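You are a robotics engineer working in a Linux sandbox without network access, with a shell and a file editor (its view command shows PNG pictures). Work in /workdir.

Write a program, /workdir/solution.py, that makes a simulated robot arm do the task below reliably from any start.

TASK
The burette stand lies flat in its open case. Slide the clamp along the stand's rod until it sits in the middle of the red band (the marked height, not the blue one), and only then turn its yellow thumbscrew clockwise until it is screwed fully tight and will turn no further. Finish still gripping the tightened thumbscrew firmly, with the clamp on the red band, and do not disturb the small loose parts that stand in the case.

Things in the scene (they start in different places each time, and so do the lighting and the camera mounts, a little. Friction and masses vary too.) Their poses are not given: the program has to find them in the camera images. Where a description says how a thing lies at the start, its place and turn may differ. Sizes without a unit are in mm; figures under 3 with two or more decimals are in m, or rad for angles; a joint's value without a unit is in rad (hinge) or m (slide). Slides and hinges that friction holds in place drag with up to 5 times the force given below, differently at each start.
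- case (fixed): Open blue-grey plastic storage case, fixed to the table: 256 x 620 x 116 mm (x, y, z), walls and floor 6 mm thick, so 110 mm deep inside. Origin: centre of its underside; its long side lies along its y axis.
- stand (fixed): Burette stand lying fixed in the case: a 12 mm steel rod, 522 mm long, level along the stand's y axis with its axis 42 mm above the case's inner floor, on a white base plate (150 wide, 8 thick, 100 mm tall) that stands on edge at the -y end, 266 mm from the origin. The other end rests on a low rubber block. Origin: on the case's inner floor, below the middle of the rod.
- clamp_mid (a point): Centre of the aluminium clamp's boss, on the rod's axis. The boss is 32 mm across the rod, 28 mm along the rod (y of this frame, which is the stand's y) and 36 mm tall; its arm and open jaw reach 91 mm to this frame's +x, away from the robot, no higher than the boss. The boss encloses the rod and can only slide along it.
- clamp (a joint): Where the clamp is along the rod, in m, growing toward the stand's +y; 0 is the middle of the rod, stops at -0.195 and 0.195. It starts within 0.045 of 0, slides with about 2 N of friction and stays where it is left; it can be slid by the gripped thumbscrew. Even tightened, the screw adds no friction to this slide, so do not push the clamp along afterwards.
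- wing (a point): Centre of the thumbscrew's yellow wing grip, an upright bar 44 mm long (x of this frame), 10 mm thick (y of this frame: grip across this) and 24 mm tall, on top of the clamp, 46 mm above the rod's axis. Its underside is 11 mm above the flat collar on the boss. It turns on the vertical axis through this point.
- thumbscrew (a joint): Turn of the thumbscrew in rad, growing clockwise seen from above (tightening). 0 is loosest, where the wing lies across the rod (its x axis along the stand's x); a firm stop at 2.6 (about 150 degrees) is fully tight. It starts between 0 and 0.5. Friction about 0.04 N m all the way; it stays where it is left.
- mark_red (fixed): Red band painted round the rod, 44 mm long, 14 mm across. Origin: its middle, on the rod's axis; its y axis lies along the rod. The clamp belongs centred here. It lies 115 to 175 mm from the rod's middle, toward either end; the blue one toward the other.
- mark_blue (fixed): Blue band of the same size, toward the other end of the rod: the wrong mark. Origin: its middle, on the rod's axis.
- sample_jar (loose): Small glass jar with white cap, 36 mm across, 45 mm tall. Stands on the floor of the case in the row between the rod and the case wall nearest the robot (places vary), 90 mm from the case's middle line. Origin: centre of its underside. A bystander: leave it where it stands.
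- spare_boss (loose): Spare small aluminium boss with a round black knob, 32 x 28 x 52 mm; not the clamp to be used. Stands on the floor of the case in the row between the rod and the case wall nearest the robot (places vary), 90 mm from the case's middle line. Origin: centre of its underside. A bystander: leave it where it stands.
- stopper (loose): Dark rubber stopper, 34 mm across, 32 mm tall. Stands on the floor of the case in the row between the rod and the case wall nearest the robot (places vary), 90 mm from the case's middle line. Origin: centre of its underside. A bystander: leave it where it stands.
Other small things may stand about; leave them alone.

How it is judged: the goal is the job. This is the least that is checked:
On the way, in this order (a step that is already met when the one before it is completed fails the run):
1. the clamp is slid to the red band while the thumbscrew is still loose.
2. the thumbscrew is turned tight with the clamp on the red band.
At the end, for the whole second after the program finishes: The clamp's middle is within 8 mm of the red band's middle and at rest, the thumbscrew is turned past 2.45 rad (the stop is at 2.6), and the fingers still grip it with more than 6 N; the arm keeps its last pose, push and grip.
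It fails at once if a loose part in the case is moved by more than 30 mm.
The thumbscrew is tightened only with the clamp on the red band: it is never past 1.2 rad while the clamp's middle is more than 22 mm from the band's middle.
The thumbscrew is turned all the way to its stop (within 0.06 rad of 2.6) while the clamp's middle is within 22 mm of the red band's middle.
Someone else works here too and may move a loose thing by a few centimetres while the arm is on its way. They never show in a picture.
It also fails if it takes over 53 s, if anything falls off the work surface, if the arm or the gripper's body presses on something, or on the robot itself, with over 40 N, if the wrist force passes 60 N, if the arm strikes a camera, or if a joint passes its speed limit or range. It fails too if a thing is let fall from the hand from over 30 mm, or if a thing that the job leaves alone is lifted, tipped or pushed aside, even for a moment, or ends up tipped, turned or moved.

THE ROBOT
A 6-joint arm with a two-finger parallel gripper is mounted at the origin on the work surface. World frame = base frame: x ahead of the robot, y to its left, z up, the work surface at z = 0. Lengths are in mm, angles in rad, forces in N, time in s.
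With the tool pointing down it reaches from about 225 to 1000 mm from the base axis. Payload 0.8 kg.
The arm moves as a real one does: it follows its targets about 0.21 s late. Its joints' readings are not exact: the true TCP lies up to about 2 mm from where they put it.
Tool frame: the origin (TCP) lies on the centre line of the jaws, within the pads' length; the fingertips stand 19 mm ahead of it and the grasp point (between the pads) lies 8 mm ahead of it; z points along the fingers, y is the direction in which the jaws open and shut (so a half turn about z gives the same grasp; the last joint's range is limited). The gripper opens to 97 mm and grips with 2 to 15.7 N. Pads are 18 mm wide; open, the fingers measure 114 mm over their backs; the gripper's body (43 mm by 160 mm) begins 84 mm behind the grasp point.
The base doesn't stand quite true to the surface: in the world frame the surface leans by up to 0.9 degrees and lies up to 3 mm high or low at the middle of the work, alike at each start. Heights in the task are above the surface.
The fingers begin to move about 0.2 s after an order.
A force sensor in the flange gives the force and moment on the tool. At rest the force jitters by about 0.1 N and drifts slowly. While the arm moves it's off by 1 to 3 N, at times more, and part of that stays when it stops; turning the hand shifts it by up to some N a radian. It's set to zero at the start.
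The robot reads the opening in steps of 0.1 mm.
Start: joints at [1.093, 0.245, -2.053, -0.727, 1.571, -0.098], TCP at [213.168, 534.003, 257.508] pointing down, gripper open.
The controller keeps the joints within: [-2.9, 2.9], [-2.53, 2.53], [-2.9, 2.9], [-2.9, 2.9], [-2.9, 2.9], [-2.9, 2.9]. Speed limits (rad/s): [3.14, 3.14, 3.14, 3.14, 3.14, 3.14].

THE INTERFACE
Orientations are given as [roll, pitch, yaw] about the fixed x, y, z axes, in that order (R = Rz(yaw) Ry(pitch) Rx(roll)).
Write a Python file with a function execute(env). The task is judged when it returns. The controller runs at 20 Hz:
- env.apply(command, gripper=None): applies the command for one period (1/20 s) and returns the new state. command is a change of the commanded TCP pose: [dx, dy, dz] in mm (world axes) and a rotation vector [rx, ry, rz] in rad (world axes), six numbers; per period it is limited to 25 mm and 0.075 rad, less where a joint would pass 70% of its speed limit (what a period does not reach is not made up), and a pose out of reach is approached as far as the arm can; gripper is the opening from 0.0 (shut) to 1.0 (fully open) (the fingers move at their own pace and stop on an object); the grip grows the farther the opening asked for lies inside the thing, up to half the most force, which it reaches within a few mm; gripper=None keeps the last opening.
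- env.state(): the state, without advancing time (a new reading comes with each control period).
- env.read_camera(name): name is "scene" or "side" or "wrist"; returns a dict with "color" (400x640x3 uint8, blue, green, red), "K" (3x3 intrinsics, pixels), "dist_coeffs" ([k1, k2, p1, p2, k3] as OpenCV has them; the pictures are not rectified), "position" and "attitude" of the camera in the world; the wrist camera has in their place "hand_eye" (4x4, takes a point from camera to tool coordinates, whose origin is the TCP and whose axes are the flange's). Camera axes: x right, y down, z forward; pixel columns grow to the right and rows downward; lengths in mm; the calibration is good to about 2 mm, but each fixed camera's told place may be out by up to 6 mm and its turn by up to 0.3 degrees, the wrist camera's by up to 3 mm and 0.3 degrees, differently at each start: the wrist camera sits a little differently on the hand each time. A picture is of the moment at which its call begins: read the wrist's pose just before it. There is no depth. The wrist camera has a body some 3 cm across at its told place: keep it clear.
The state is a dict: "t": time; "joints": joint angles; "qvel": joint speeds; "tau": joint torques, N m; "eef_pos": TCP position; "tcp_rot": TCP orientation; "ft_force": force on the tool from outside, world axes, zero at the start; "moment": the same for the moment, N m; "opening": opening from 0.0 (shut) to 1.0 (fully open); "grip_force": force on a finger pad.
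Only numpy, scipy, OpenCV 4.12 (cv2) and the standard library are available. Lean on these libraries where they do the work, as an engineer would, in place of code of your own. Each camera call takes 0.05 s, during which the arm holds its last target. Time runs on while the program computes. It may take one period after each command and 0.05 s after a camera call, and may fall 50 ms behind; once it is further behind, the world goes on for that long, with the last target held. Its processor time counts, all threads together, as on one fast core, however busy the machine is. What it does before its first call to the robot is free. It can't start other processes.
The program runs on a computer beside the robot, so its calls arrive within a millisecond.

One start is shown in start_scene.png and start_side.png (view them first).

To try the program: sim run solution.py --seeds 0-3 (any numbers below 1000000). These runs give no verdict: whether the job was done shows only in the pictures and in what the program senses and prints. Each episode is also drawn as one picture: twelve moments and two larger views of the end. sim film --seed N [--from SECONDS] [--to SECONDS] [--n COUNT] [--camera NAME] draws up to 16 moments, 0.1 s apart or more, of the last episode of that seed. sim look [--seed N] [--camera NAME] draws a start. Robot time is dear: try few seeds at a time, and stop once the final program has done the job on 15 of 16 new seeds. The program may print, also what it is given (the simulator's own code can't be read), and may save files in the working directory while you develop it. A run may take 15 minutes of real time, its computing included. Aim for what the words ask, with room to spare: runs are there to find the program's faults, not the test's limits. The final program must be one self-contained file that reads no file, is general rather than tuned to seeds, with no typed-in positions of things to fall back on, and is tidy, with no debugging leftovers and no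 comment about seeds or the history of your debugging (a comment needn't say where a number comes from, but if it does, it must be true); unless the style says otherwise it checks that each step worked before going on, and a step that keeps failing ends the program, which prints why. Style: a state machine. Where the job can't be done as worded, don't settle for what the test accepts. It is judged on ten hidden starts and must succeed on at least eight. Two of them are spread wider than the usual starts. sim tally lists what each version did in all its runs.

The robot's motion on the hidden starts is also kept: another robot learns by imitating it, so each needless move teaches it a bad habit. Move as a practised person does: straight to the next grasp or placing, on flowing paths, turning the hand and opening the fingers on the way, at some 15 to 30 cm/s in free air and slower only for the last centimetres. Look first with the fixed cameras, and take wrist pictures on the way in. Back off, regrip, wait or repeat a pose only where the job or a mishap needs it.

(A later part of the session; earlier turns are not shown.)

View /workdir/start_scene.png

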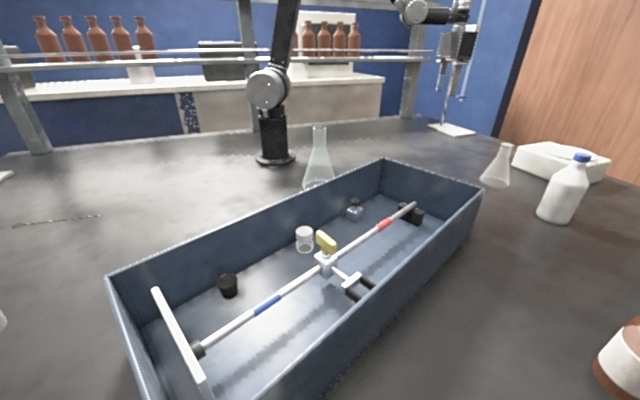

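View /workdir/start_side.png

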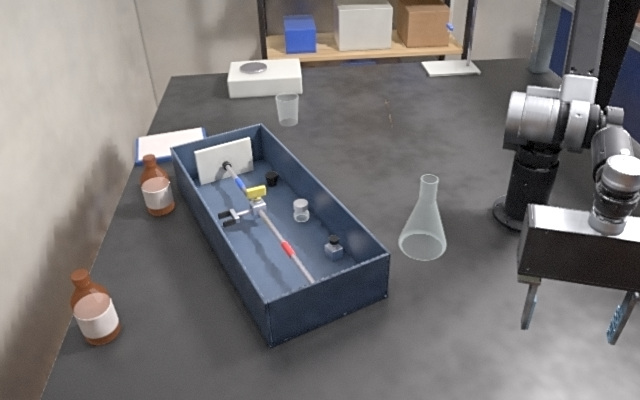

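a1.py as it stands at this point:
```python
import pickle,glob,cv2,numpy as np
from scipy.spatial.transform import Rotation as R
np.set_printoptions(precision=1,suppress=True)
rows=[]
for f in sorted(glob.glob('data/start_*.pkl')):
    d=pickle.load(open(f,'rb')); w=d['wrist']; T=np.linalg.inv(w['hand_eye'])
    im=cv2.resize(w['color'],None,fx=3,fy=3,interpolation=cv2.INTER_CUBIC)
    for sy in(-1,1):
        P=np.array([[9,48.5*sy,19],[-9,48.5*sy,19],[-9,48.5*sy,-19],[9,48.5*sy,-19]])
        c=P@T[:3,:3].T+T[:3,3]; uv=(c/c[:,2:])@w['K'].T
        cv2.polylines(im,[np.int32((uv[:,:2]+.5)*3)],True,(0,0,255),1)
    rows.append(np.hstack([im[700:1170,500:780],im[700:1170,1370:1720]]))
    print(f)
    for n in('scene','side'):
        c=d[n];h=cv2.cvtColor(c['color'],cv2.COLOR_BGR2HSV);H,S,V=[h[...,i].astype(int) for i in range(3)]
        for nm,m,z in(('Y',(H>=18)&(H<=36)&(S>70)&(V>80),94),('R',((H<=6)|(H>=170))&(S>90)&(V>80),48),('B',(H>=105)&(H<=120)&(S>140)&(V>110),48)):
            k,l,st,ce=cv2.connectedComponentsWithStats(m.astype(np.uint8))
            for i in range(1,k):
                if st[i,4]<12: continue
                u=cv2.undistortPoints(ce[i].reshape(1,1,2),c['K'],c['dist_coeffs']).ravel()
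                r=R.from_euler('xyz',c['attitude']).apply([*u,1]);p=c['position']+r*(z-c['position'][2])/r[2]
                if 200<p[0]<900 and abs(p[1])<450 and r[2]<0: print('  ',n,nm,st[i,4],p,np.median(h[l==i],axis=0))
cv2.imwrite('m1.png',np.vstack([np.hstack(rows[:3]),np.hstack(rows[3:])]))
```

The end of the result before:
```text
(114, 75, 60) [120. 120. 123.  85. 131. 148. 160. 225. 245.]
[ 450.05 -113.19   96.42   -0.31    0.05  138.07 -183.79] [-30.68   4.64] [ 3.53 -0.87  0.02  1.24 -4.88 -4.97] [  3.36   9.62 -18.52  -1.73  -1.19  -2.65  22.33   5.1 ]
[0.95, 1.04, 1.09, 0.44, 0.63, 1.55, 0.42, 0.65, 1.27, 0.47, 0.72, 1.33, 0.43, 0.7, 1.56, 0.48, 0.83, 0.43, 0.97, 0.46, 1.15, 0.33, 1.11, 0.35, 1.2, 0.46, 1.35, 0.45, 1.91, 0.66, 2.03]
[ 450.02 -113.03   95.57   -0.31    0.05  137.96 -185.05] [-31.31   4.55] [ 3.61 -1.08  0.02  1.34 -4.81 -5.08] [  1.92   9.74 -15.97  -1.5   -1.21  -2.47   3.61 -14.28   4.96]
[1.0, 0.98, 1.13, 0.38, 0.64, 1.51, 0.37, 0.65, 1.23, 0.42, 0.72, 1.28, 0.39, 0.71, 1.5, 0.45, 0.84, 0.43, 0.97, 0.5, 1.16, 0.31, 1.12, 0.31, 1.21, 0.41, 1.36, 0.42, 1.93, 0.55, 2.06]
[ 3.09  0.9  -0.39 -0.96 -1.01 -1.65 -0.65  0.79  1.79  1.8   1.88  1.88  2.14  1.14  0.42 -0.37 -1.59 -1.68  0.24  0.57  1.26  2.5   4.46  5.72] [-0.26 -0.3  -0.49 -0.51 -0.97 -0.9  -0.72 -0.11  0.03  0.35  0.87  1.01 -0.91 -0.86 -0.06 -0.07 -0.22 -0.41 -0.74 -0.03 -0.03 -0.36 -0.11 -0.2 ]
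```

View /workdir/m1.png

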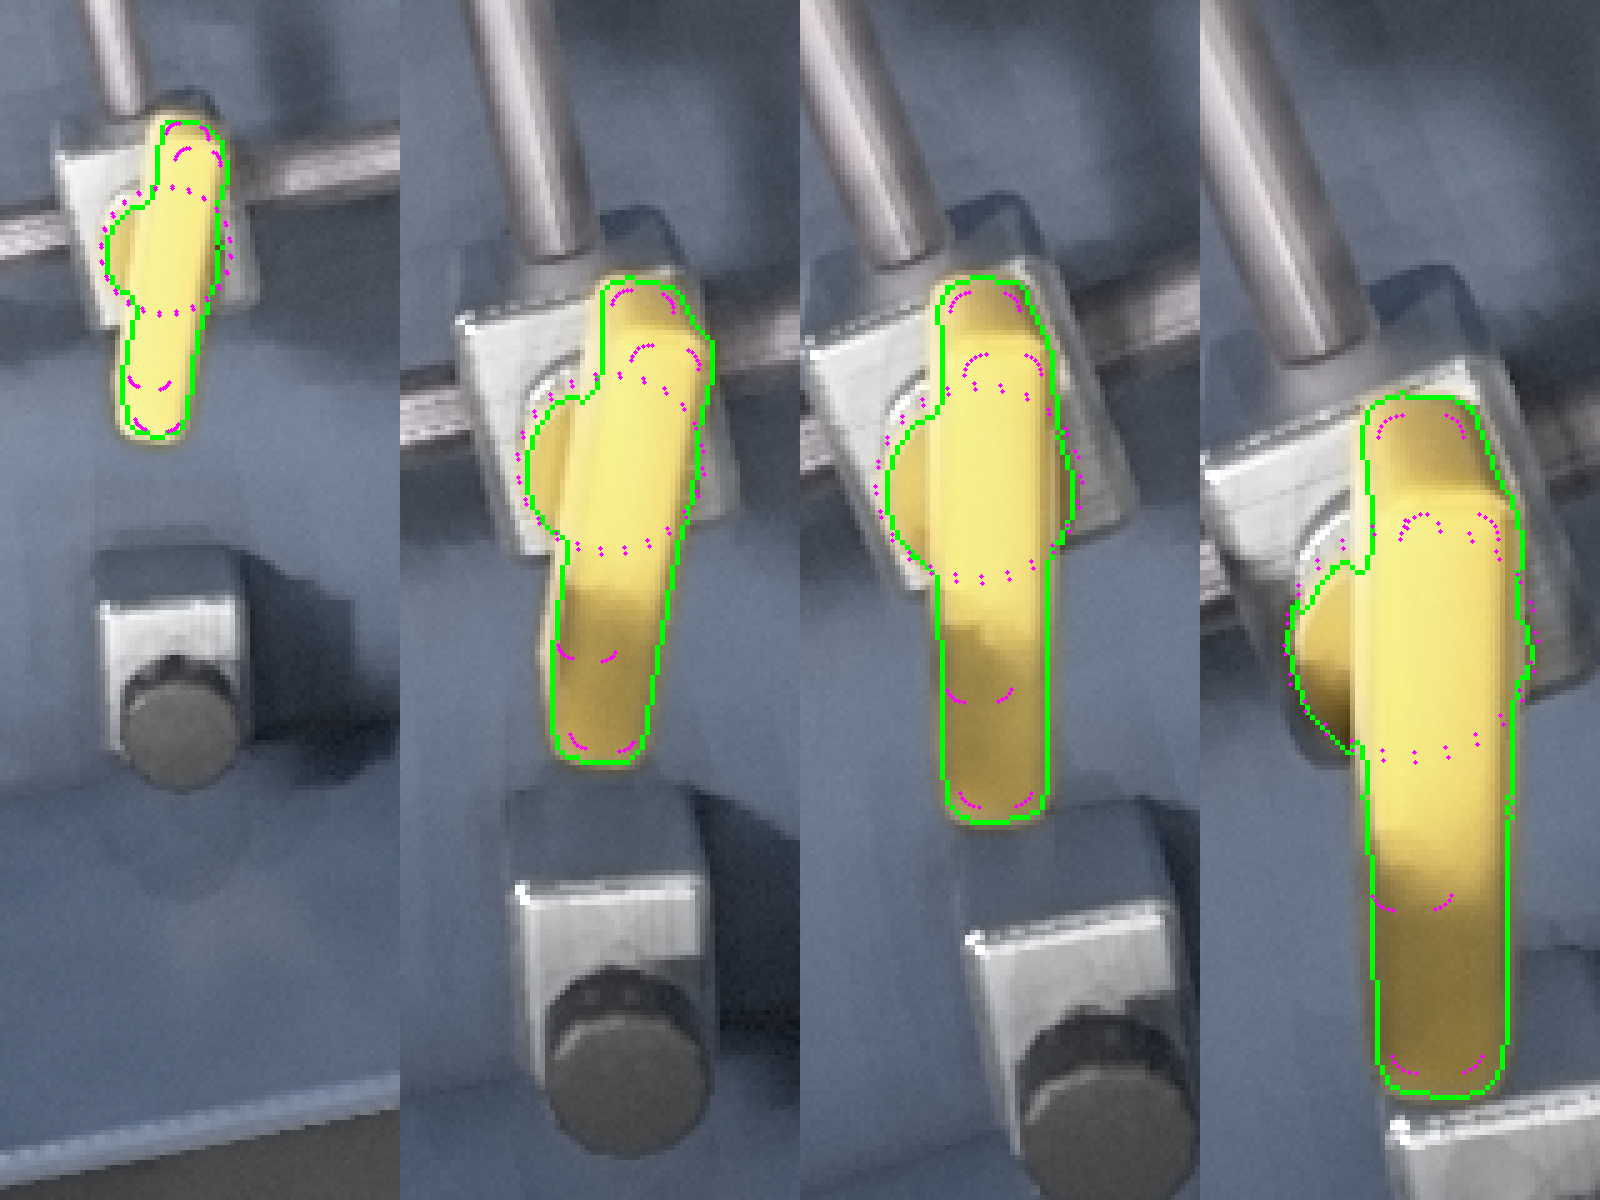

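```bash
cd /workdir; cat > a4.py <<'E'
import pickle,glob,cv2,numpy as np,time
from scipy import ndimage,optimize
np.set_printoptions(precision=2,suppress=True,linewidth=200)
def edges(o,w=9,tip=18.3,root=-30,t=3):
    E=[]
    for s in(-1,1):
        y=s*o/2
        E+=[[(-w,y,root),(-w,y,tip-2)],[(-w+1,y,tip),(w-1,y,tip)],[(w,y+s*t,root),(w,y+s*t,tip-2)],[(w,y+s*3,19),(w,y+s*8,19)]]
    return np.array(E,float)
def cal(c,o,draw=False,**k):
    H=c['hand_eye'];K=c['K']
    pr=lambda P:(lambda q:q[...,:2]/q[...,2:])((P-H[:3,3])@H[:3,:3]@K.T)
    E=edges(o,**k);P=np.linspace(E[:,0],E[:,1],12,axis=1);d=pr(E[:,1])-pr(E[:,0]);n=d[:,::-1]*[1,-1]/np.linalg.norm(d,axis=1)[:,None]
    lab=cv2.GaussianBlur(cv2.cvtColor(c['color'],cv2.COLOR_BGR2Lab).astype(np.float32)*np.float32([1,4,4]),(0,0),.7)
    off=np.arange(-16,16.1,.25);uv=(pr(P)[:,:,None]+n[:,None,None]*off[:,None]).astype(np.float32)
    prof=np.array([cv2.remap(lab,u,None,1).mean(0) for u in uv]);g=np.sqrt(np.linalg.norm(np.gradient(prof,axis=1),axis=2))
    J=np.array([((pr(P-e)-pr(P)).mean(1)*n).sum(1) for e in np.eye(3)])
    G=np.mgrid[-4:4.1:.25,-4:4.1:.25,-4:4.1:.25].reshape(3,-1).T;sh=G@J
    sc=sum(np.interp(sh[:,i],off,g[i]) for i in range(len(E)));b=G[sc.argmax()]
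    if draw:
        im=cv2.resize(c['color'],None,fx=3,fy=3,interpolation=2)
        for e in pr(E-b): cv2.line(im,*[tuple(p) for p in np.int32((e+.5)*3)],(0,0,255))
        return b,sc.max(),np.hstack([im[700:1170,500:780],im[700:1170,1370:1720]])
    return b,sc.max()
if __name__=='__main__':
    Ds=[pickle.load(open(f,'rb'))['wrist'] for f in sorted(glob.glob('data/start_*.pkl'))]
    for w in(8,8.5,8.75,9,9.25):print(w,[round(sum(cal(c,97,w=w,t=t)[1] for c in Ds),1) for t in(2,2.5,3,3.5)])
    r=[cal(c,97,True) for c in Ds];[print(x[:2]) for x in r];rows=[x[2] for x in r]
    cv2.imwrite('m1.png',np.vstack([np.hstack(rows[:3]),np.hstack(rows[3:])]))
    log,pics,c0,c1=pickle.load(open(glob.glob('data/e1_*')[0],'rb'))
    for st,c in pics[:18]:t=time.time();print(cal(c,st['opening']*97),round(st['opening']*97,1),round(time.time()-t,3))
E
python3 a4.py
```

View /workdir/m1.png

```text
8 [np.float64(91.9), np.float64(94.7), np.float64(98.7), np.float64(100.3)]
8.5 [np.float64(96.3), np.float64(102.0), np.float64(105.6), np.float64(105.8)]
8.75 [np.float64(100.0), np.float64(105.8), np.float64(107.4), np.float64(103.9)]
9 [np.float64(103.3), np.float64(106.8), np.float64(105.2), np.float64(100.1)]
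9.25 [np.float64(104.3), np.float64(104.6), np.float64(100.6), np.float64(96.1)]
(array([ 3.  , -1.25, -0.25]), np.float64(16.421141734588716))
(array([ 2.5 ,  1.5 , -0.75]), np.float64(14.841288445091482))
(array([-0.5 , -1.25, -2.25]), np.float64(17.768602406080703))
(array([ 0.5 , -0.5 , -3.25]), np.float64(19.962919921669553))
(array([ 1.25, -0.75,  0.  ]), np.float64(19.759113832454542))
(array([ 3.5, -1. , -1.5]), np.float64(16.482488235831802))
(array([ 1.25, -0.75,  0.  ]), np.float64(19.708717079392787)) 97.0 0.013
(array([ 1.5 , -0.75, -0.75]), np.float64(19.89707783772421)) 58.9 0.006
(array([ 1.5 , -0.75, -0.75]), np.float64(19.656498793772126)) 43.7 0.005
(array([ 1.5 , -0.75, -0.5 ]), np.float64(17.892659079039557)) 43.7 0.006
(array([ 1.25, -0.5 ,  1.  ]), np.float64(18.159171136042755)) 43.7 0.006
(array([ 1.25, -0.5 ,  0.  ]), np.float64(18.744124703457476)) 43.7 0.006
(array([ 1.75, -0.75, -1.5 ]), np.float64(17.172505587061682)) 43.7 0.006
(array([ 1.75, -0.75, -1.5 ]), np.float64(17.622256723314074)) 43.7 0.006
(array([ 1.75, -0.75, -1.5 ]), np.float64(17.17967225461122)) 43.7 0.006
(array([ 1.75, -0.75, -1.25]), np.float64(16.802279808086908)) 43.7 0.007
(array([ 1.75, -0.75, -1.25]), np.float64(16.2648729194449)) 43.7 0.005
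(array([ 1.75, -0.75, -1.25]), np.float64(16.213785864461563)) 43.7 0.005
(array([ 1.75, -0.75, -1.25]), np.float64(16.058025721220243)) 43.7 0.005
(array([ 1.5 , -0.5 , -0.75]), np.float64(14.311508458364603)) 43.7 0.005
(array([ 1.25, -0.5 ,  0.  ]), np.float64(14.654769217910086)) 43.7 0.005
(array([ 1.75, -0.75, -1.25]), np.float64(17.574839248004807)) 43.7 0.005
(array([ 1.5, -0.5, -0.5]), np.float64(12.910588367540294)) 43.7 0.005
(array([ 1.75, -0.5 , -2.  ]), np.float64(12.016508907571449)) 43.7 0.006
```

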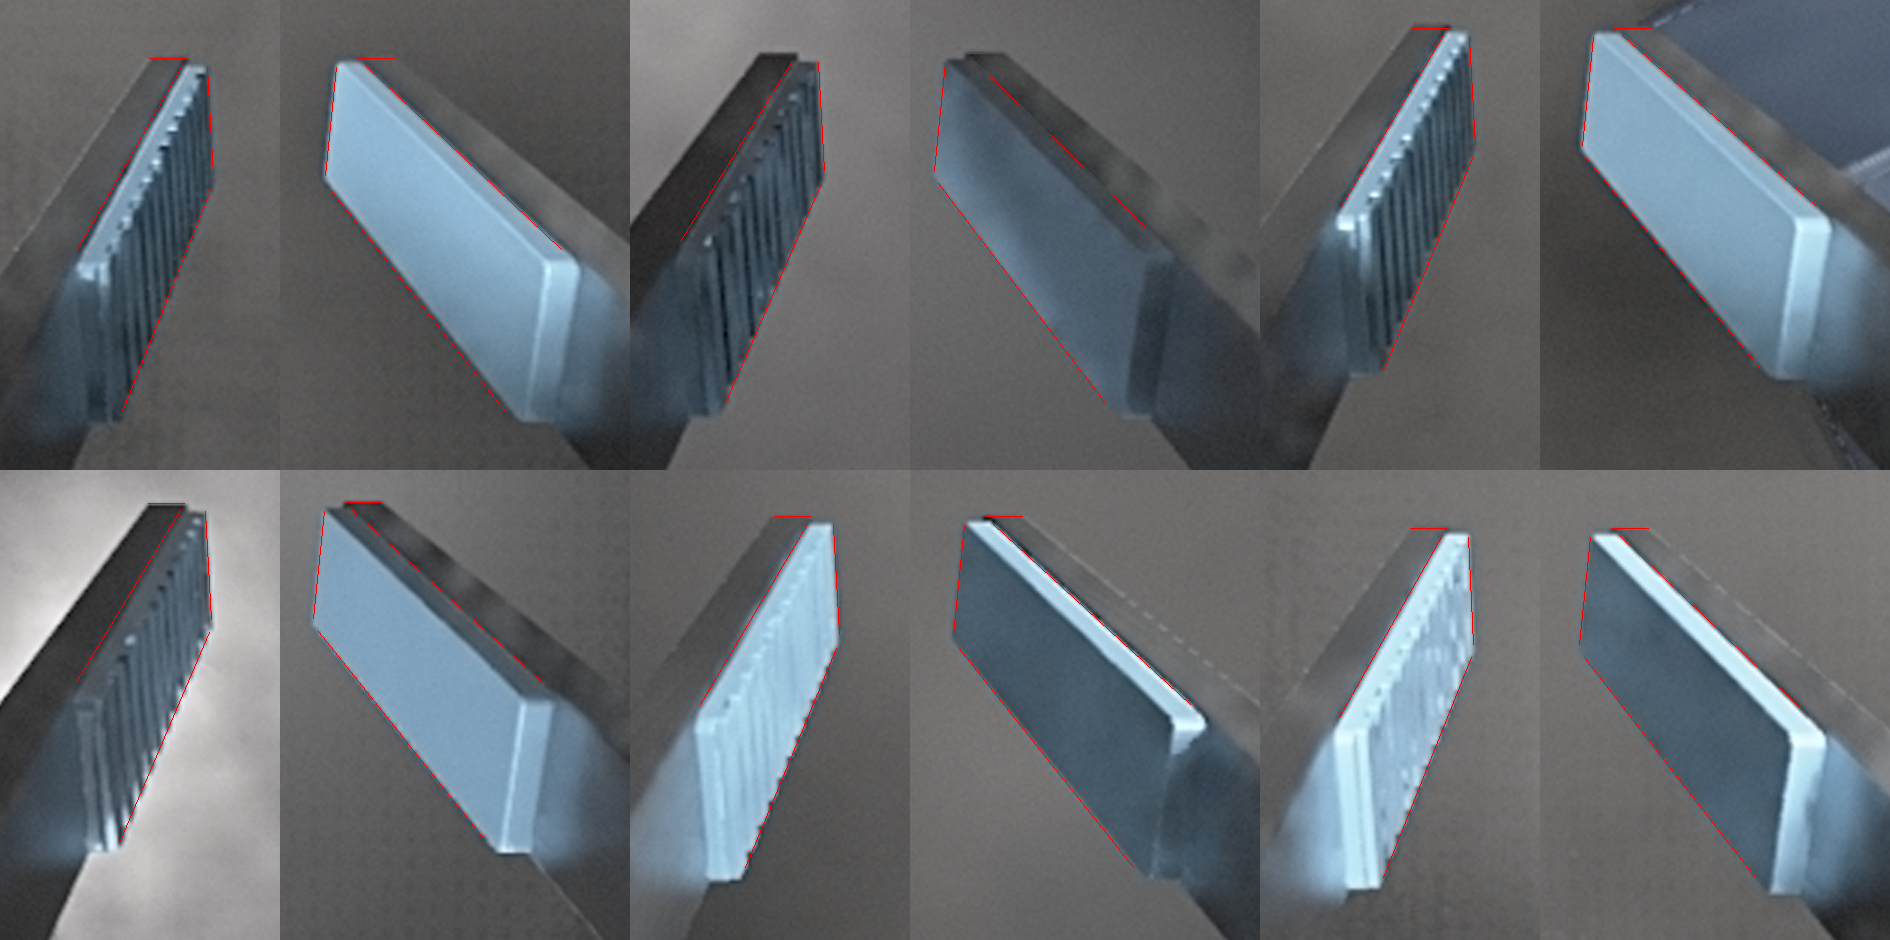

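```bash
cd /workdir; cat > solution.py <<'E'
"""Slide the burette clamp to the red band, then screw its thumbscrew tight.

    LOOK -> APPROACH -> GRIP -> SLIDE -> TIGHTEN -> HOLD

REGRIP leads back to GRIP when the wrist runs out of travel before the screw is
tight; RESEAT does so when the jaws did not close flat on the wing.
Lengths are in mm, angles in rad, forces in N, moments in N m.
"""
from collections import deque, namedtuple
from enum import Enum, auto
from itertools import product

import cv2
import numpy as np
from scipy.optimize import least_squares
from scipy.spatial.transform import Rotation

# The robot
PERIOD = 0.05
LAG = 0.21
FULL_OPENING = 97.0
FINGERTIP = 19.0
PAD_WIDTH = 18.0
WRIST_LIMIT = 2.86

# The stand
ROD_HEIGHT = 48.0
WING_ABOVE_ROD = 46.0
WING_HEIGHT = ROD_HEIGHT + WING_ABOVE_ROD
WING_SIZE = np.array([44.0, 10.0, 24.0])
SCREW_STOP = 2.6

# The motion
GRASP_HEIGHT = 12.0     # TCP above the wing's centre; keeps the tips off the hub below it
CLEAR_HEIGHT = 45.0     # TCP above the wing's centre with the tips clear of its top
APPROACH_OPENING = 40.0
SWING_OPENING = 62.0    # lets the jaws turn freely round the wing
TRAVEL_SPEED = 280.0
SLIDE_SPEED = 130.0
TURN_SPEED = 1.2
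MAX_TRIES = 3


class Failure(Exception):
    """A step cannot be completed."""


def rot_z(angle):
    c, s = np.cos(angle), np.sin(angle)
    return np.array([[c, -s, 0.0], [s, c, 0.0], [0.0, 0.0, 1.0]])


def ease(u):
    u = np.clip(u, 0.0, 1.0)
    return u * u * (3 - 2 * u)


def limit_norm(vector, most):
    return vector * min(1.0, most / max(np.linalg.norm(vector), 1e-9))


def dead_band(value, width):
    return value - np.clip(value, -width, width)


# ---------------------------------------------------------------- perception

# HSV ranges with red and blue swapped, so that red does not straddle hue zero.
COLOURS = {"wing": ((84, 60, 50), (103, 255, 255)),
           "red": ((115, 65, 50), (130, 255, 255)),
           "blue": ((3, 115, 80), (14, 255, 255))}
EDGE_LOSS = 1.0         # pixels by which a colour mask falls short of the true outline

# A convex outline is described by how far it reaches in each of these directions.
ANGLES = np.linspace(0, 2 * np.pi, 24, endpoint=False)
CIRCLE = np.c_[np.cos(ANGLES), np.sin(ANGLES)]

# Shapes are hulls of spheres (x, y, z, radius): the rounded wing with the yellow
# hub under it, and the upper half of a band.
ROUNDING = 3.0
WING_SHAPE = np.array(
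    [[*(WING_SIZE / 2 - ROUNDING) * signs, ROUNDING] for signs in product((-1, 1), repeat=3)]
    + [[9.3 * c, 9.3 * s, -15.0, 0.0] for c, s in CIRCLE])
BAND_SHAPE = np.array([[7 * c, y, 7 * s, 0.0] for c, s in CIRCLE[:13] for y in (-22, 22)])

Blob = namedtuple("Blob", "view kind reach place area")


class View:
    """A picture and the pose of the camera that took it."""

    def __init__(self, shot, rotation, position):
        self.K, self.distortion = shot["K"], shot["dist_coeffs"]
        self.focal = self.K[0, 0]
        self.rotation, self.position = rotation, position
        self.hsv = cv2.cvtColor(shot["color"], cv2.COLOR_RGB2HSV)

    def blobs(self, kind):
        """Patches of the right colour and size that lie wholly in the picture."""
        mask = cv2.inRange(self.hsv, *COLOURS[kind])
        mask = cv2.morphologyEx(mask, cv2.MORPH_CLOSE, np.ones((3, 3), np.uint8))
        drop = self.position[2] - (WING_HEIGHT if kind == "wing" else ROD_HEIGHT)
        found = []
        for outline in cv2.findContours(mask, cv2.RETR_EXTERNAL, cv2.CHAIN_APPROX_SIMPLE)[0]:
            x, y, w, h = cv2.boundingRect(outline)
            pixels = cv2.contourArea(outline)
            if pixels < 6 or min(x, y, mask.shape[1] - x - w, mask.shape[0] - y - h) < 3:
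                continue
            points = cv2.undistortPoints(outline.astype(float), self.K, self.distortion)[:, 0]
            centre, radius = cv2.minEnclosingCircle(np.float32(points * self.focal))
            ray = self.rotation @ [*centre, self.focal]
            if ray[2] >= 0:
                continue
            mm_per_pixel = -drop / ray[2]
            if 15 < 2 * radius * mm_per_pixel < 70:
                found.append(Blob(self, kind, (points @ CIRCLE.T).max(0),
                                  self.position + ray * mm_per_pixel, pixels * mm_per_pixel ** 2))
        return found


class Stand:
    """Where the wing, the rod and the bands are, before the clamp is moved.

    The parameters are the wing's centre and yaw, the rod's yaw and slope, and
    the distances along the rod from the wing to the red and the blue band.
    """

    def __init__(self, params):
        self.params = np.array(params, float)
        self.wing = self.params[:3]
        self.wing_yaw, self.yaw, slope, self.to_red, self.to_blue = self.params[3:]
        self.across = rot_z(self.yaw)[:, 0]
        self.along = rot_z(self.yaw) @ [0.0, 1.0, slope]
        self.goal = self.wing + self.to_red * self.along

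    def centre(self, kind):
        if kind == "wing":
            return self.wing
        distance = self.to_red if kind == "red" else self.to_blue
        return self.wing + distance * self.along - [0, 0, WING_ABOVE_ROD]

    def misfit(self, blob):
        """Pixels by which the expected outline passes the seen one, per direction."""
        shape, yaw = (WING_SHAPE, self.wing_yaw) if blob.kind == "wing" else (BAND_SHAPE, self.yaw)
        view = blob.view
        seen = (shape[:, :3] @ rot_z(yaw).T + self.centre(blob.kind) - view.position) @ view.rotation
        reach = ((seen[:, :2] @ CIRCLE.T + shape[:, 3:]) / seen[:, 2:]).max(0)
        return view.focal * (reach - blob.reach) - EDGE_LOSS

    def match(self, view):
        """The blobs of a view that are the wing or a whole band."""
        matches = []
        for kind in COLOURS:
            near = []
            for blob in view.blobs(kind):
                offset = blob.place - self.centre(kind)
                mm_per_pixel = np.linalg.norm(blob.place - view.position) / view.focal
                size_error = np.abs(self.misfit(blob).reshape(2, -1).sum(0)).max() * mm_per_pixel
                if (abs(offset @ self.across) < 30
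                        and abs(offset @ self.along) < (90 if kind == "blue" else 35)
                        and size_error < (20 if kind == "wing" else 7)):
                    near.append(blob)
            if near:
                matches.append(max(near, key=lambda blob: blob.area))
        return matches

    def refined(self, blobs):
        """The stand that best explains the outlines of the blobs."""
        scale = np.array([1, 1, 1, 0.02, 0.005, 0.005, 1, 1])

        def residuals(params):
            stand = Stand(params)
            priors = [(stand.wing[2] - WING_HEIGHT) / 2, stand.along[2] / 0.003]
            return np.concatenate([stand.misfit(blob) for blob in blobs]
                                  + [priors, 0.01 * (params - self.params) / scale])

        return Stand(least_squares(residuals, self.params, x_scale=scale, loss="soft_l1",
                                   ftol=1e-3, max_nfev=12).x)


def find_stand(views):
    """First estimate from the fixed cameras: a yellow wing with a red band a slide away."""
    wings, reds = ([blob for view in views for blob in view.blobs(kind)
                    if 225 < np.hypot(*blob.place[:2]) < 1000] for kind in ("wing", "red"))

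    def evidence(blob, others):
        return sum(min(other.area, 400) for other in others
                   if np.linalg.norm(other.place - blob.place) < 35)

    pairs = [(wing, red) for wing, red in product(wings, reds)
             if 50 < np.linalg.norm((red.place - wing.place)[:2]) < 245]
    if not pairs:
        return None
    wing, red = max(pairs, key=lambda pair: evidence(pair[0], wings) + evidence(pair[1], reds)
                    + 0.1 * (pair[0].area + pair[1].area))
    dx, dy, _ = red.place - wing.place
    to_red = np.copysign(np.hypot(dx, dy), dy)
    yaw = np.arcsin(-dx / to_red)
    stand = Stand([*wing.place, yaw - 0.25, yaw, 0.0, to_red, to_red - np.copysign(290, to_red)])
    return stand.refined(stand.match(wing.view))


def camera_shift(shot, opening):
    """How far the wrist camera sits from its told place, from the pads' edges in its picture."""
    hand_eye, half = shot["hand_eye"], PAD_WIDTH / 2 - 0.2

    def project(points):
        seen = (points - hand_eye[:3, 3]) @ hand_eye[:3, :3] @ shot["K"].T
        return seen[..., :2] / seen[..., 2:]

    face, back, tip, root = opening / 2, opening / 2 + 2.8, FINGERTIP - 0.7, -30.0
    edges = np.array([[(-half, face, root), (-half, face, tip - 2)],
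                      [(half, back, root), (half, back, tip - 2)],
                      [(1 - half, face, tip), (half - 1, face, tip)],
                      [(half, back, FINGERTIP), (half, back + 5, FINGERTIP)]])
    edges = np.concatenate([edges, edges * [1, -1, 1]])
    lab = cv2.cvtColor(shot["color"], cv2.COLOR_BGR2Lab) * np.float32([1, 4, 4])
    lab = cv2.GaussianBlur(lab, (0, 0), 0.7)
    offsets = np.arange(-24, 24, 0.25)
    shifts = np.mgrid[-6:6:41j, -6:6:41j, -5:5:21j].reshape(3, -1).T
    score = np.zeros(len(shifts))
    for start, end in edges:
        points = np.linspace(start, end, 12)
        pixels = project(points)
        du, dv = pixels[-1] - pixels[0]
        normal = np.array([dv, -du]) / np.hypot(du, dv)
        strip = np.float32(pixels[:, None] + offsets[:, None] * normal)
        profile = cv2.remap(lab, strip, None, cv2.INTER_LINEAR).mean(0)
        contrast = np.sqrt(np.linalg.norm(np.gradient(profile, axis=0), axis=1))
        pixels_per_mm = [(project(points - axis) - pixels).mean(0) @ normal for axis in np.eye(3)]
        score += np.interp(shifts @ pixels_per_mm, offsets, contrast)
    return shifts[score.argmax()]


# --------------------------------------------------------------------- robot

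class Arm:
    """The arm with its tool pointing down: a commanded position and yaw, and its readings."""

    def __init__(self, env):
        self.env = env
        self.state = env.state()
        self.target = self.position.copy()
        self.target_yaw = self.state["tcp_rot"][2]
        base, wrist = self.state["joints"][[0, 5]]
        self.side_offset = self.position @ rot_z(base)[:, 1]
        self.wrist_zero = wrist - base + self.target_yaw
        self.camera_shift = np.zeros(3)

    @property
    def position(self):
        return self.state["eef_pos"]

    @property
    def yaw(self):
        return np.unwrap([self.target_yaw, self.state["tcp_rot"][2]])[1]

    @property
    def opening(self):
        return self.state["opening"] * FULL_OPENING

    def yaw_range(self, position):
        """The least and greatest tool yaw that the last joint allows at a position."""
        x, y, _ = position
        middle = np.arctan2(y, x) - np.arcsin(self.side_offset / np.hypot(x, y)) + self.wrist_zero
        return middle - WRIST_LIMIT, middle + WRIST_LIMIT

    def step(self, position, yaw, opening=None):
        """Head for a pose for one period, within what the controller carries out in full."""
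        shift = limit_norm(position - self.target, 20.0)
        yaw = np.clip(yaw, *self.yaw_range(self.target + shift))
        turn = np.clip(yaw - self.target_yaw, -0.07, 0.07)
        self.state = self.env.apply([*shift, 0.0, 0.0, turn],
                                    None if opening is None else opening / FULL_OPENING)
        self.target = self.target + shift
        self.target_yaw += turn

    def move(self, position, yaw, seconds, opening=None):
        start, start_yaw = self.target, self.target_yaw
        for share in ease(np.linspace(0, 1, round(seconds / PERIOD) + 1)[1:]):
            self.step(start + share * (position - start),
                      start_yaw + share * (yaw - start_yaw), opening)

    def hold_until(self, done, seconds, opening=None):
        for _ in range(round(seconds / PERIOD)):
            self.step(self.target, self.target_yaw, opening)
            if done():
                return True
        return False

    def fixed_view(self, name):
        shot = self.env.read_camera(name)
        return View(shot, Rotation.from_euler("xyz", shot["attitude"]).as_matrix(), shot["position"])

    def wrist_view(self):
        state = self.env.state()
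        shot = self.env.read_camera("wrist")
        tool, hand_eye = Rotation.from_euler("xyz", state["tcp_rot"]).as_matrix(), shot["hand_eye"]
        return View(shot, tool @ hand_eye[:3, :3],
                    state["eef_pos"] + tool @ (hand_eye[:3, 3] + self.camera_shift))

    def calibrate_camera(self):
        self.camera_shift = camera_shift(self.env.read_camera("wrist"), self.opening)


def approach_path(start, wing):
    """One point per period: level over the bench, curving down inside the case onto the wing."""
    corner = np.array([*wing[:2], start[2]])
    bend = corner + limit_norm(start - corner, 260.0)
    u = np.linspace(0.01, 1, 50)[:, None]
    curve = (1 - u) ** 2 * bend + 2 * u * (1 - u) * corner + u ** 2 * (wing + [0, 0, CLEAR_HEIGHT])
    points = np.vstack([start, curve, wing + [0, 0, GRASP_HEIGHT]])
    lengths = np.r_[0, np.linalg.norm(np.diff(points, axis=0), axis=1).cumsum()]
    done, speed, stations = 0.0, 0.0, []
    while done < lengths[-1]:
        allowed = np.interp(lengths[-1] - done, [0, 15, 60, 220], [25, 65, 120, TRAVEL_SPEED])
        speed = min(speed + 600 * PERIOD, allowed)
        done += speed * PERIOD
        stations.append(done)
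    return np.column_stack([np.interp(stations, lengths, axis) for axis in points.T])


# ------------------------------------------------------------- state machine

class State(Enum):
    LOOK = auto()
    APPROACH = auto()
    GRIP = auto()
    RESEAT = auto()
    SLIDE = auto()
    TIGHTEN = auto()
    REGRIP = auto()
    HOLD = auto()
    DONE = auto()


class Job:
    """Each state is the method of its name, which returns the next state."""

    def __init__(self, env):
        self.arm = Arm(env)
        self.state = State.LOOK
        self.stand = None
        self.free_force = None      # force reading with nothing in the jaws
        self.flat_opening = None    # opening with the pads flat on the wing

    def run(self):
        visits = dict.fromkeys(State, 0)
        while self.state is not State.DONE:
            visits[self.state] += 1
            if visits[self.state] > MAX_TRIES:
                raise Failure(f"it did not work in {MAX_TRIES} tries")
            self.state = getattr(self, self.state.name.lower())()

    # What the hand senses

    def short_of_band(self):
        return (self.stand.goal - self.arm.position) @ self.stand.along

    def twist(self):
        """How far the wing lags the hand, from how far it has wedged the jaws apart."""
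        angles = np.linspace(0, 1, 21)
        openings = (self.flat_opening + PAD_WIDTH * np.sin(angles)) / np.cos(angles)
        return np.interp(self.arm.opening, openings, angles)

    def screw_angle(self):
        return self.stand.yaw - self.arm.yaw - self.twist() + self.half_turns * np.pi

    def give_way(self):
        """One period's yielding in the two directions in which the clamp cannot move."""
        force = self.arm.state["ft_force"] - self.free_force
        if np.linalg.norm(force) > 35:
            raise Failure("the clamp resists with too much force")
        sideways = 0.8 * dead_band(force @ self.stand.across, 1.5)
        upward = 0.2 * dead_band(force[2], 2.0)
        return PERIOD * (sideways * self.stand.across + [0, 0, upward])

    # States

    def look(self):
        arm = self.arm
        self.stand = stand = find_stand([arm.fixed_view("scene"), arm.fixed_view("side")])
        if stand is None:
            print("The fixed cameras do not show the wing and the red band.")
            return State.LOOK
        arm.calibrate_camera()
        # Of the two like grasps, take the one that leaves the wrist more clockwise travel.
        most = min(arm.yaw_range(stand.wing)[1], arm.yaw_range(stand.goal)[1])
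        self.half_turns = int(stand.wing_yaw + np.pi < most)
        return State.APPROACH

    def approach(self):
        arm, first = self.arm, self.stand
        path = approach_path(arm.target, first.wing)
        turn = first.wing_yaw + self.half_turns * np.pi - arm.target_yaw
        yaws = arm.target_yaw + turn * ease(np.linspace(0, 1.35, len(path)))
        blobs, correction, next_picture = [], np.zeros(4), 0
        for i, (point, yaw) in enumerate(zip(path, yaws)):
            offset = arm.position - self.stand.wing
            if i >= next_picture and np.hypot(*offset[:2]) < 130 and offset[2] > CLEAR_HEIGHT:
                blobs += self.stand.match(arm.wrist_view())
                self.stand = self.stand.refined(blobs)
                next_picture = i + 5
            if (point[2] - first.wing[2] < CLEAR_HEIGHT - 5
                    and not {"wing", "red"} <= {blob.kind for blob in blobs}):
                raise Failure("the wrist camera does not confirm the wing and the red band")
            correction += 0.3 * ((self.stand.params - first.params)[:4] - correction)
            arm.step(point + correction[:3], yaw + correction[3], APPROACH_OPENING)
        self.blobs = blobs
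        return State.GRIP

    def grip(self):
        arm = self.arm
        arm.hold_until(lambda: arm.opening < APPROACH_OPENING - 5, 1.0, opening=0.0)
        self.free_force = arm.state["ft_force"]
        arm.hold_until(lambda: arm.state["grip_force"] > 7 and arm.opening < WING_SIZE[1] + 0.5, 0.8)
        if arm.state["grip_force"] < 6 or abs(arm.opening - WING_SIZE[1]) > 3:
            raise Failure(f"bad grip {arm.opening}")
        self.flat_opening = min(arm.opening, WING_SIZE[1])
        return State.SLIDE if abs(self.short_of_band()) > 4 else State.TIGHTEN

    def slide(self):
        arm, along = self.arm, self.stand.along
        distance = self.short_of_band()
        seconds = 0.4 + 1.2 * abs(distance) / SLIDE_SPEED
        origin, push = arm.target, 0.0
        for t in np.arange(PERIOD, seconds + 2.0, PERIOD):
            origin = origin + self.give_way()
            arm.step(origin + (distance * ease(t / seconds) + push) * along, arm.target_yaw)
            # The arm gives under the clamp's friction, so the target has to lead it.
            behind = self.short_of_band() - distance * (1 - ease((t - LAG) / seconds))
            push += 2.0 * PERIOD * behind
            if t > seconds and abs(self.short_of_band()) < 1.0:
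                break
        self.push = push
        return State.TIGHTEN

    def tighten(self):
        arm, stand = self.arm, self.stand
        speed, run = 0.0, 0.0
        while True:
            hand = stand.yaw + self.half_turns * np.pi - arm.target_yaw
            if self.screw_angle() < 2.4:
                run = self.twist()
            left = SCREW_STOP + run - hand
            if left < -0.25 or self.twist() > 0.7 or arm.target_yaw < arm.yaw_range(arm.target)[0] + 0.01:
                break
            speed = min(speed + 4 * PERIOD, np.interp(left, [0, 0.4], [0.3, TURN_SPEED]))
            relax = -0.25 * self.push
            self.push += relax
            arm.step(arm.target + self.give_way() + relax * stand.along, arm.target_yaw - speed * PERIOD)
        return State.DONE


def execute(env):
    cv2.setNumThreads(1)
    job = Job(env)
    try:
        job.run()
    except Failure as why:
        print(f"Stopped in {job.state.name}: {why}.")
E
cat > tail.py <<'E'

import pickle,time,traceback
np.set_printoptions(precision=2,suppress=True,linewidth=200)
class Rec:
    def __init__(s,env): s.e=env;s.log=[];s.pics=[];s.job=None
    def state(s): return s.e.state()
    def apply(s,c,gripper=None):
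        st=s.e.apply(c,gripper);a=s.job.arm;s.log.append((s.job.state.name,a.target+c[:3],a.target_yaw+c[5],st));return st
    def read_camera(s,n):
        st=s.e.state();c=s.e.read_camera(n);s.pics.append((n,st,c));return c
_fs=find_stand
def find_stand(v):
    global FIRST
    FIRST=_fs(v);return FIRST
def execute(env):
    cv2.setNumThreads(1)
    r=Rec(env);job=r.job=Job(r);arm=job.arm
    try: job.run()
    except Failure as why: print("STOPPED",job.state.name,why)
    except Exception: print(traceback.format_exc())
    S=job.stand;key=int(r.pics[0][2]['position'][0]*1000)
    seq=[];[seq.append((l[0],round(l[3]['t'],1))) for i,l in enumerate(r.log) if i==0 or r.log[i-1][0]!=l[0]]
    print(key,' '.join('%s@%s'%s for s in seq),'end %.1f'%arm.state['t'])
    if S is not None and r.log:
        print('stand',S.params,'th0 %.2f'%(S.yaw-S.wing_yaw),'first-err',(FIRST.params-S.params)[:7],'cam',arm.camera_shift,'half',job.half_turns)
        job.state=State.DONE;n=len(r.log);arm.hold_until(lambda:False,1.0);L=[l[3] for l in r.log[n:]]
        T=[l[3] for l in r.log if l[0]=='TIGHTEN'] or L
        print('hold: grip min %.1f open %.1f->%.1f Mz %.2f moved %.2f short %.1f | turn Mz med %.2f max %.2f, open max %.1f q6 %.2f..%.2f'%(min(s['grip_force'] for s in L),L[0]['opening']*97,L[-1]['opening']*97,L[-1]['moment'][2],np.linalg.norm(L[0]['eef_pos']-L[-1]['eef_pos']),job.short_of_band(),np.median([s['moment'][2] for s in T]),max(s['moment'][2] for s in T),max(s['opening'] for s in T)*97,min(l[3]['joints'][5] for l in r.log),max(l[3]['joints'][5] for l in r.log)))
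        arm.hold_until(lambda:arm.opening>50,1,55.);arm.move(arm.target+[0,0,70],arm.target_yaw,.7);arm.hold_until(lambda:False,.4)
        v=arm.wrist_view();w=max(v.blobs('wing'),key=lambda b:b.area)
        m=cv2.morphologyEx(cv2.inRange(v.hsv,*COLOURS['red']),cv2.MORPH_OPEN,np.ones((2,2),np.uint8));m[:,:220]=0;m[:,480:]=0;m[:100]=0;m[330:]=0
        pts=cv2.undistortPoints(cv2.findNonZero(m).astype(float)-.5,v.K,v.distortion)[:,0];rb=Blob(v,'red',(pts@CIRCLE.T).max(0),None,0)
        mk=lambda x:Stand([x[0],x[1],S.goal[2],x[2],S.yaw,0,x[3],0])
        f=least_squares(lambda x:np.r_[mk(x).misfit(w),mk(x).misfit(rb)],[*S.goal[:2],S.yaw-2.6,0],loss='soft_l1');E=mk(f.x)
        print('AFTER: screw %.3f, clamp to band %.1f (stubs; rms %.1f %.1f), %.1f (planned goal)'%(S.yaw-E.wing_yaw,E.to_red,f.fun[:24].std(),f.fun[24:].std(),(S.goal-E.wing)@S.along))
    pickle.dump((r.log,r.pics,None if S is None else S.params),open('data/r_%d.pkl'%key,'wb'))
E
cat > show.py <<'E'
import pickle,sys,numpy as np
from solution import *
np.set_printoptions(precision=1,suppress=True,linewidth=200,floatmode='fixed',sign=' ')
log,pics,p=pickle.load(open('data/r_%s.pkl'%sys.argv[1],'rb'));S=Stand(p);R=rot_z(S.yaw);k=int(sys.argv[2]) if len(sys.argv)>2 else 3
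for i,(n,c,y,s) in enumerate(log[:-30]):
    if n!='APPROACH' and i%k==0: print(n[:3],'%.2f'%s['t'],(c-S.goal)@R,(s['eef_pos']-S.goal)@R,'ang %.3f %.3f'%((S.yaw-y+.1)%np.pi-.1,(S.yaw-s['tcp_rot'][2]+.1)%np.pi-.1),'F',s['ft_force']@R,'Mz %.3f op %.1f g %.1f'%(s['moment'][2],s['opening']*97,s['grip_force']))
E
cat solution.py tail.py > dev.py; sim run dev.py --seeds 3 && python3 show.py 941651 2
```

```text
seed 3: ran (13.71 s, 0.06 s of it while the program computed)
  peaks (forces smoothed over 0.04 s; joint_speed as a share of its limit): {'wrist_N': 19.19, 'joint_speed': 0.39}
  printed:
    941651 APPROACH@0.3 GRIP@4.4 SLIDE@4.9 TIGHTEN@6.7 end 9.8
    stand [ 448.59 -112.88   96.88   -0.31    0.04    0.01  136.45 -160.87] th0 0.35 first-err [-0.5  -2.89 -2.82 -0.02  0.04 -0.01 -7.33] cam [ 0.9 -0.6  0. ] half 0
    hold: grip min 10.3 open 13.5->14.4 Mz 0.35 moved 0.10 short -0.8 | turn Mz med 0.18 max 0.32, open max 13.3 q6 -0.11..2.76
    AFTER: screw 2.591, clamp to band 0.5 (stubs; rms 0.9 0.6), 0.5 (planned goal)
seed 3 drawn, picture: /workdir/pics/film_8_3.png
1 run
GRI 4.41 [  -0.0 -136.5   11.2] [   0.2 -136.0   15.9] ang 0.352 0.351 F [-0.3 -2.3 -0.5] Mz -0.021 op 40.0 g 0.0
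GRI 4.51 [  -0.0 -136.5   11.2] [   0.1 -136.0   13.5] ang 0.352 0.351 F [-0.4 -2.3 -0.1] Mz -0.021 op 40.0 g 0.0
GRI 4.61 [  -0.0 -136.5   11.2] [   0.2 -136.0   12.6] ang 0.352 0.351 F [-0.1 -2.5  0.0] Mz -0.008 op 36.8 g 0.0
GRI 4.71 [  -0.0 -136.5   11.2] [   0.3 -136.1   12.4] ang 0.352 0.351 F [-0.3 -2.0 -0.4] Mz -0.026 op 23.9 g 0.0
GRI 4.81 [  -0.0 -136.5   11.2] [   0.2 -136.4   12.3] ang 0.352 0.352 F [-1.8 -5.7 -0.5] Mz 0.079 op 10.1 g 7.5
SLI 4.91 [  -0.0 -135.0   11.2] [   0.2 -136.4   12.3] ang 0.352 0.352 F [-1.9 -2.4  1.2] Mz 0.069 op 10.1 g 7.8
SLI 5.01 [  -0.0 -131.0   11.3] [   0.2 -136.4   12.3] ang 0.352 0.353 F [-0.9 -3.1  0.7] Mz 0.073 op 10.1 g 7.9
SLI 5.11 [  -0.0 -124.7   11.3] [   0.1 -136.3   12.4] ang 0.352 0.356 F [ 1.7 -7.2 -2.4] Mz 0.124 op 10.1 g 7.9
SLI 5.21 [   0.1 -116.1   11.3] [   0.2 -134.4   12.3] ang 0.352 0.359 F [  0.2 -11.3  -2.5] Mz 0.136 op 10.1 g 7.9
SLI 5.31 [   0.1 -105.7   11.4] [   0.3 -129.3   12.1] ang 0.352 0.361 F [ -3.2 -11.7   8.2] Mz 0.102 op 10.1 g 7.9
SLI 5.41 [ -0.2 -94.0  11.6] [   0.4 -121.9   11.7] ang 0.352 0.362 F [ -6.3 -11.8  15.4] Mz 0.064 op 10.3 g 7.9
SLI 5.51 [ -0.5 -81.3  12.0] [   0.4 -112.0   11.1] ang 0.352 0.362 F [ -6.2 -11.8  14.0] Mz 0.074 op 10.3 g 7.9
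SLI 5.61 [ -0.8 -68.3  12.3] [   0.3 -100.5   11.0] ang 0.352 0.362 F [ -3.9 -12.3  11.9] Mz 0.070 op 10.3 g 7.9
SLI 5.71 [ -0.9 -55.3  12.5] [  0.1 -88.1  11.0] ang 0.352 0.362 F [ -2.7 -10.7  10.0] Mz 0.099 op 10.3 g 7.9
SLI 5.81 [ -1.0 -42.7  12.7] [ -0.1 -75.2  10.9] ang 0.352 0.362 F [ -1.1 -11.8   5.9] Mz 0.087 op 10.3 g 7.9
SLI 5.91 [ -1.0 -30.8  12.9] [ -0.2 -62.3  10.8] ang 0.352 0.361 F [ -1.8 -11.4   3.0] Mz 0.103 op 10.3 g 7.9
SLI 6.01 [ -1.0 -20.1  13.0] [ -0.3 -49.8  10.7] ang 0.352 0.361 F [ -0.6 -11.5   1.5] Mz 0.104 op 10.1 g 7.9
SLI 6.11 [ -1.0 -10.7  13.0] [ -0.5 -38.1  10.6] ang 0.352 0.361 F [  0.9 -11.7   2.1] Mz 0.102 op 10.1 g 7.9
SLI 6.21 [-1.0 -3.1 13.1] [ -0.6 -27.4  10.6] ang 0.352 0.361 F [  0.5 -12.5   1.2] Mz 0.107 op 10.1 g 7.9
SLI 6.31 [-1.0  2.5 13.1] [ -0.7 -18.0  10.5] ang 0.352 0.360 F [  0.6 -10.6   0.2] Mz 0.107 op 10.1 g 7.9
SLI 6.41 [-1.0  5.6 13.1] [ -0.7 -10.4  10.4] ang 0.352 0.360 F [  1.9 -10.5  -0.4] Mz 0.114 op 10.1 g 7.9
SLI 6.51 [-0.9  6.3 13.1] [-0.8 -4.8 10.4] ang 0.352 0.360 F [  1.2 -11.1  -0.3] Mz 0.103 op 10.1 g 7.8
SLI 6.61 [-0.9  6.5 13.1] [-0.9 -1.5 10.4] ang 0.352 0.360 F [  2.0 -10.3  -1.1] Mz 0.119 op 10.1 g 7.8
TIG 6.71 [-0.9  4.9 13.1] [-0.9  0.1 10.4] ang 0.362 0.360 F [  1.8 -10.5  -2.1] Mz 0.110 op 10.1 g 7.8
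TIG 6.81 [-0.8  2.6 13.1] [-0.9  0.4 10.4] ang 0.412 0.364 F [  1.9 -10.3  -2.1] Mz 0.130 op 10.3 g 7.9
TIG 6.91 [-0.7  1.4 13.1] [-0.9  0.4 10.4] ang 0.502 0.386 F [  2.1 -10.8  -2.4] Mz 0.183 op 10.3 g 8.0
TIG 7.01 [-0.7  0.7 13.1] [-0.9  0.4 10.4] ang 0.622 0.437 F [  2.3 -11.2  -2.6] Mz 0.183 op 10.3 g 8.0
TIG 7.11 [-0.6  0.3 13.1] [-0.9  0.3 10.4] ang 0.742 0.521 F [ 1.5 -9.3 -1.8] Mz 0.172 op 10.3 g 8.0
TIG 7.21 [-0.6  0.1 13.1] [-0.9  0.2 10.4] ang 0.862 0.624 F [ 0.4 -7.5 -0.7] Mz 0.180 op 10.3 g 8.0
TIG 7.31 [-0.6 -0.0 13.1] [-0.9  0.1 10.3] ang 0.982 0.737 F [-1.9 -8.0 -0.7] Mz 0.167 op 10.3 g 8.0
TIG 7.41 [-0.6 -0.1 13.1] [-0.9  0.1 10.3] ang 1.102 0.854 F [-0.6 -7.0  0.5] Mz 0.186 op 10.3 g 8.0
TIG 7.51 [-0.6 -0.2 13.1] [-1.0 -0.0 10.3] ang 1.222 0.973 F [-0.8 -7.0  1.4] Mz 0.170 op 10.3 g 8.0
TIG 7.61 [-0.6 -0.2 13.1] [-1.0 -0.0 10.3] ang 1.342 1.092 F [-3.4 -6.8  3.1] Mz 0.170 op 10.4 g 8.0
TIG 7.71 [-0.7 -0.2 13.1] [-1.1 -0.1 10.3] ang 1.462 1.212 F [-2.5 -7.2  3.5] Mz 0.165 op 10.4 g 8.0
TIG 7.81 [-0.8 -0.2 13.1] [-1.1 -0.1 10.3] ang 1.582 1.332 F [-4.0 -8.6  4.6] Mz 0.174 op 10.4 g 8.0
TIG 7.91 [-1.0 -0.2 13.2] [-1.2 -0.1 10.3] ang 1.702 1.452 F [-4.3 -7.2  5.7] Mz 0.174 op 10.4 g 8.0
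TIG 8.01 [-1.2 -0.2 13.2] [-1.3 -0.1 10.3] ang 1.822 1.572 F [-2.4 -7.1  1.4] Mz 0.166 op 10.4 g 8.0
TIG 8.11 [-1.2 -0.2 13.2] [-1.4 -0.1 10.3] ang 1.942 1.692 F [-1.5 -7.4  1.7] Mz 0.177 op 10.4 g 8.1
TIG 8.21 [-1.2 -0.2 13.2] [-1.5 -0.1 10.3] ang 2.062 1.812 F [-2.8 -7.1 -0.4] Mz 0.181 op 10.4 g 8.1
TIG 8.31 [-1.3 -0.2 13.2] [-1.5 -0.1 10.3] ang 2.182 1.932 F [-2.2 -6.6  1.3] Mz 0.182 op 10.4 g 8.1
TIG 8.41 [-1.3 -0.2 13.2] [-1.6 -0.0 10.3] ang 2.299 2.052 F [-1.9 -7.3  0.8] Mz 0.183 op 10.4 g 8.1
TIG 8.51 [-1.3 -0.2 13.2] [-1.6  0.0 10.3] ang 2.396 2.170 F [-1.5 -6.3  0.6] Mz 0.190 op 10.4 g 8.1
TIG 8.61 [-1.3 -0.2 13.2] [-1.7  0.0 10.3] ang 2.472 2.280 F [-1.9 -5.8  0.5] Mz 0.165 op 10.4 g 8.0
TIG 8.71 [-1.3 -0.2 13.2] [-1.7  0.1 10.3] ang 2.532 2.374 F [-2.3 -5.2  0.7] Mz 0.177 op 10.4 g 8.0
TIG 8.81 [-1.4 -0.2 13.2] [-1.7  0.1 10.3] ang 2.579 2.451 F [-2.5 -5.9  1.2] Mz 0.163 op 10.4 g 8.0
TIG 8.91 [-1.4 -0.2 13.2] [-1.8  0.1 10.3] ang 2.616 2.514 F [-2.7 -5.5  0.6] Mz 0.172 op 10.4 g 8.0
TIG 9.01 [-1.5 -0.2 13.2] [-1.8  0.1 10.3] ang 2.647 2.564 F [-1.7 -5.5  0.5] Mz 0.177 op 10.4 g 8.0
TIG 9.11 [-1.5 -0.2 13.2] [-1.8  0.2 10.3] ang 2.677 2.605 F [-1.8 -4.8  0.3] Mz 0.177 op 10.4 g 8.0
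TIG 9.21 [-1.5 -0.2 13.2] [-1.8  0.2 10.3] ang 2.707 2.639 F [-2.1 -5.0  0.2] Mz 0.180 op 10.5 g 8.1
TIG 9.31 [-1.5 -0.2 13.2] [-1.8  0.2 10.3] ang 2.737 2.671 F [-0.5 -4.8 -1.5] Mz 0.215 op 11.0 g 8.3
TIG 9.41 [-1.5 -0.2 13.2] [-1.7  0.3 10.4] ang 2.767 2.701 F [ 1.3 -4.6 -3.1] Mz 0.243 op 11.5 g 8.6
TIG 9.51 [-1.5 -0.2 13.2] [-1.6  0.4 10.4] ang 2.797 2.732 F [ 3.7 -4.6 -3.5] Mz 0.235 op 12.0 g 9.0
TIG 9.61 [-1.3 -0.2 13.2] [-1.6  0.5 10.4] ang 2.827 2.762 F [ 4.0 -4.4 -5.1] Mz 0.287 op 12.5 g 9.4
TIG 9.71 [-1.0 -0.2 13.1] [-1.5  0.6 10.5] ang 2.857 2.791 F [ 5.2 -4.3 -6.4] Mz 0.296 op 13.0 g 9.8
DON 9.81 [-0.8 -0.2 13.1] [-1.4  0.7 10.5] ang 2.872 2.821 F [ 7.2 -3.7 -8.3] Mz 0.318 op 13.5 g 10.3
DON 9.91 [-0.8 -0.2 13.1] [-1.3  0.7 10.6] ang 2.872 2.845 F [ 8.5 -3.8 -8.6] Mz 0.320 op 14.0 g 10.8
DON 10.01 [-0.8 -0.2 13.1] [-1.3  0.7 10.6] ang 2.872 2.858 F [ 8.3 -3.8 -8.1] Mz 0.348 op 14.2 g 11.2
DON 10.11 [-0.8 -0.2 13.1] [-1.3  0.7 10.6] ang 2.872 2.864 F [ 8.6 -3.2 -8.8] Mz 0.359 op 14.3 g 11.4
DON 10.21 [-0.8 -0.2 13.1] [-1.3  0.7 10.6] ang 2.872 2.866 F [ 7.8 -3.8 -7.5] Mz 0.334 op 14.4 g 11.2
DON 10.31 [-0.8 -0.2 13.1] [-1.3  0.7 10.6] ang 2.872 2.867 F [ 7.7 -4.2 -7.6] Mz 0.344 op 14.4 g 11.3
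DON 10.41 [-0.8 -0.2 13.1] [-1.3  0.7 10.6] ang 2.872 2.868 F [ 7.9 -4.0 -7.8] Mz 0.356 op 14.4 g 11.3
DON 10.51 [-0.8 -0.2 13.1] [-1.3  0.7 10.6] ang 2.872 2.868 F [ 7.8 -4.0 -7.6] Mz 0.351 op 14.4 g 11.3
DON 10.61 [-0.8 -0.2 13.1] [-1.3  0.7 10.6] ang 2.872 2.868 F [ 7.9 -3.9 -7.7] Mz 0.357 op 14.4 g 11.3
DON 10.71 [-0.8 -0.2 13.1] [-1.3  0.7 10.6] ang 2.872 2.868 F [ 7.6 -3.9 -7.4] Mz 0.362 op 14.4 g 11.3
DON 10.81 [-0.8 -0.2 13.1] [-1.3  0.7 10.6] ang 2.872 2.868 F [ 7.6 -3.9 -7.6] Mz 0.345 op 14.4 g 11.3
```

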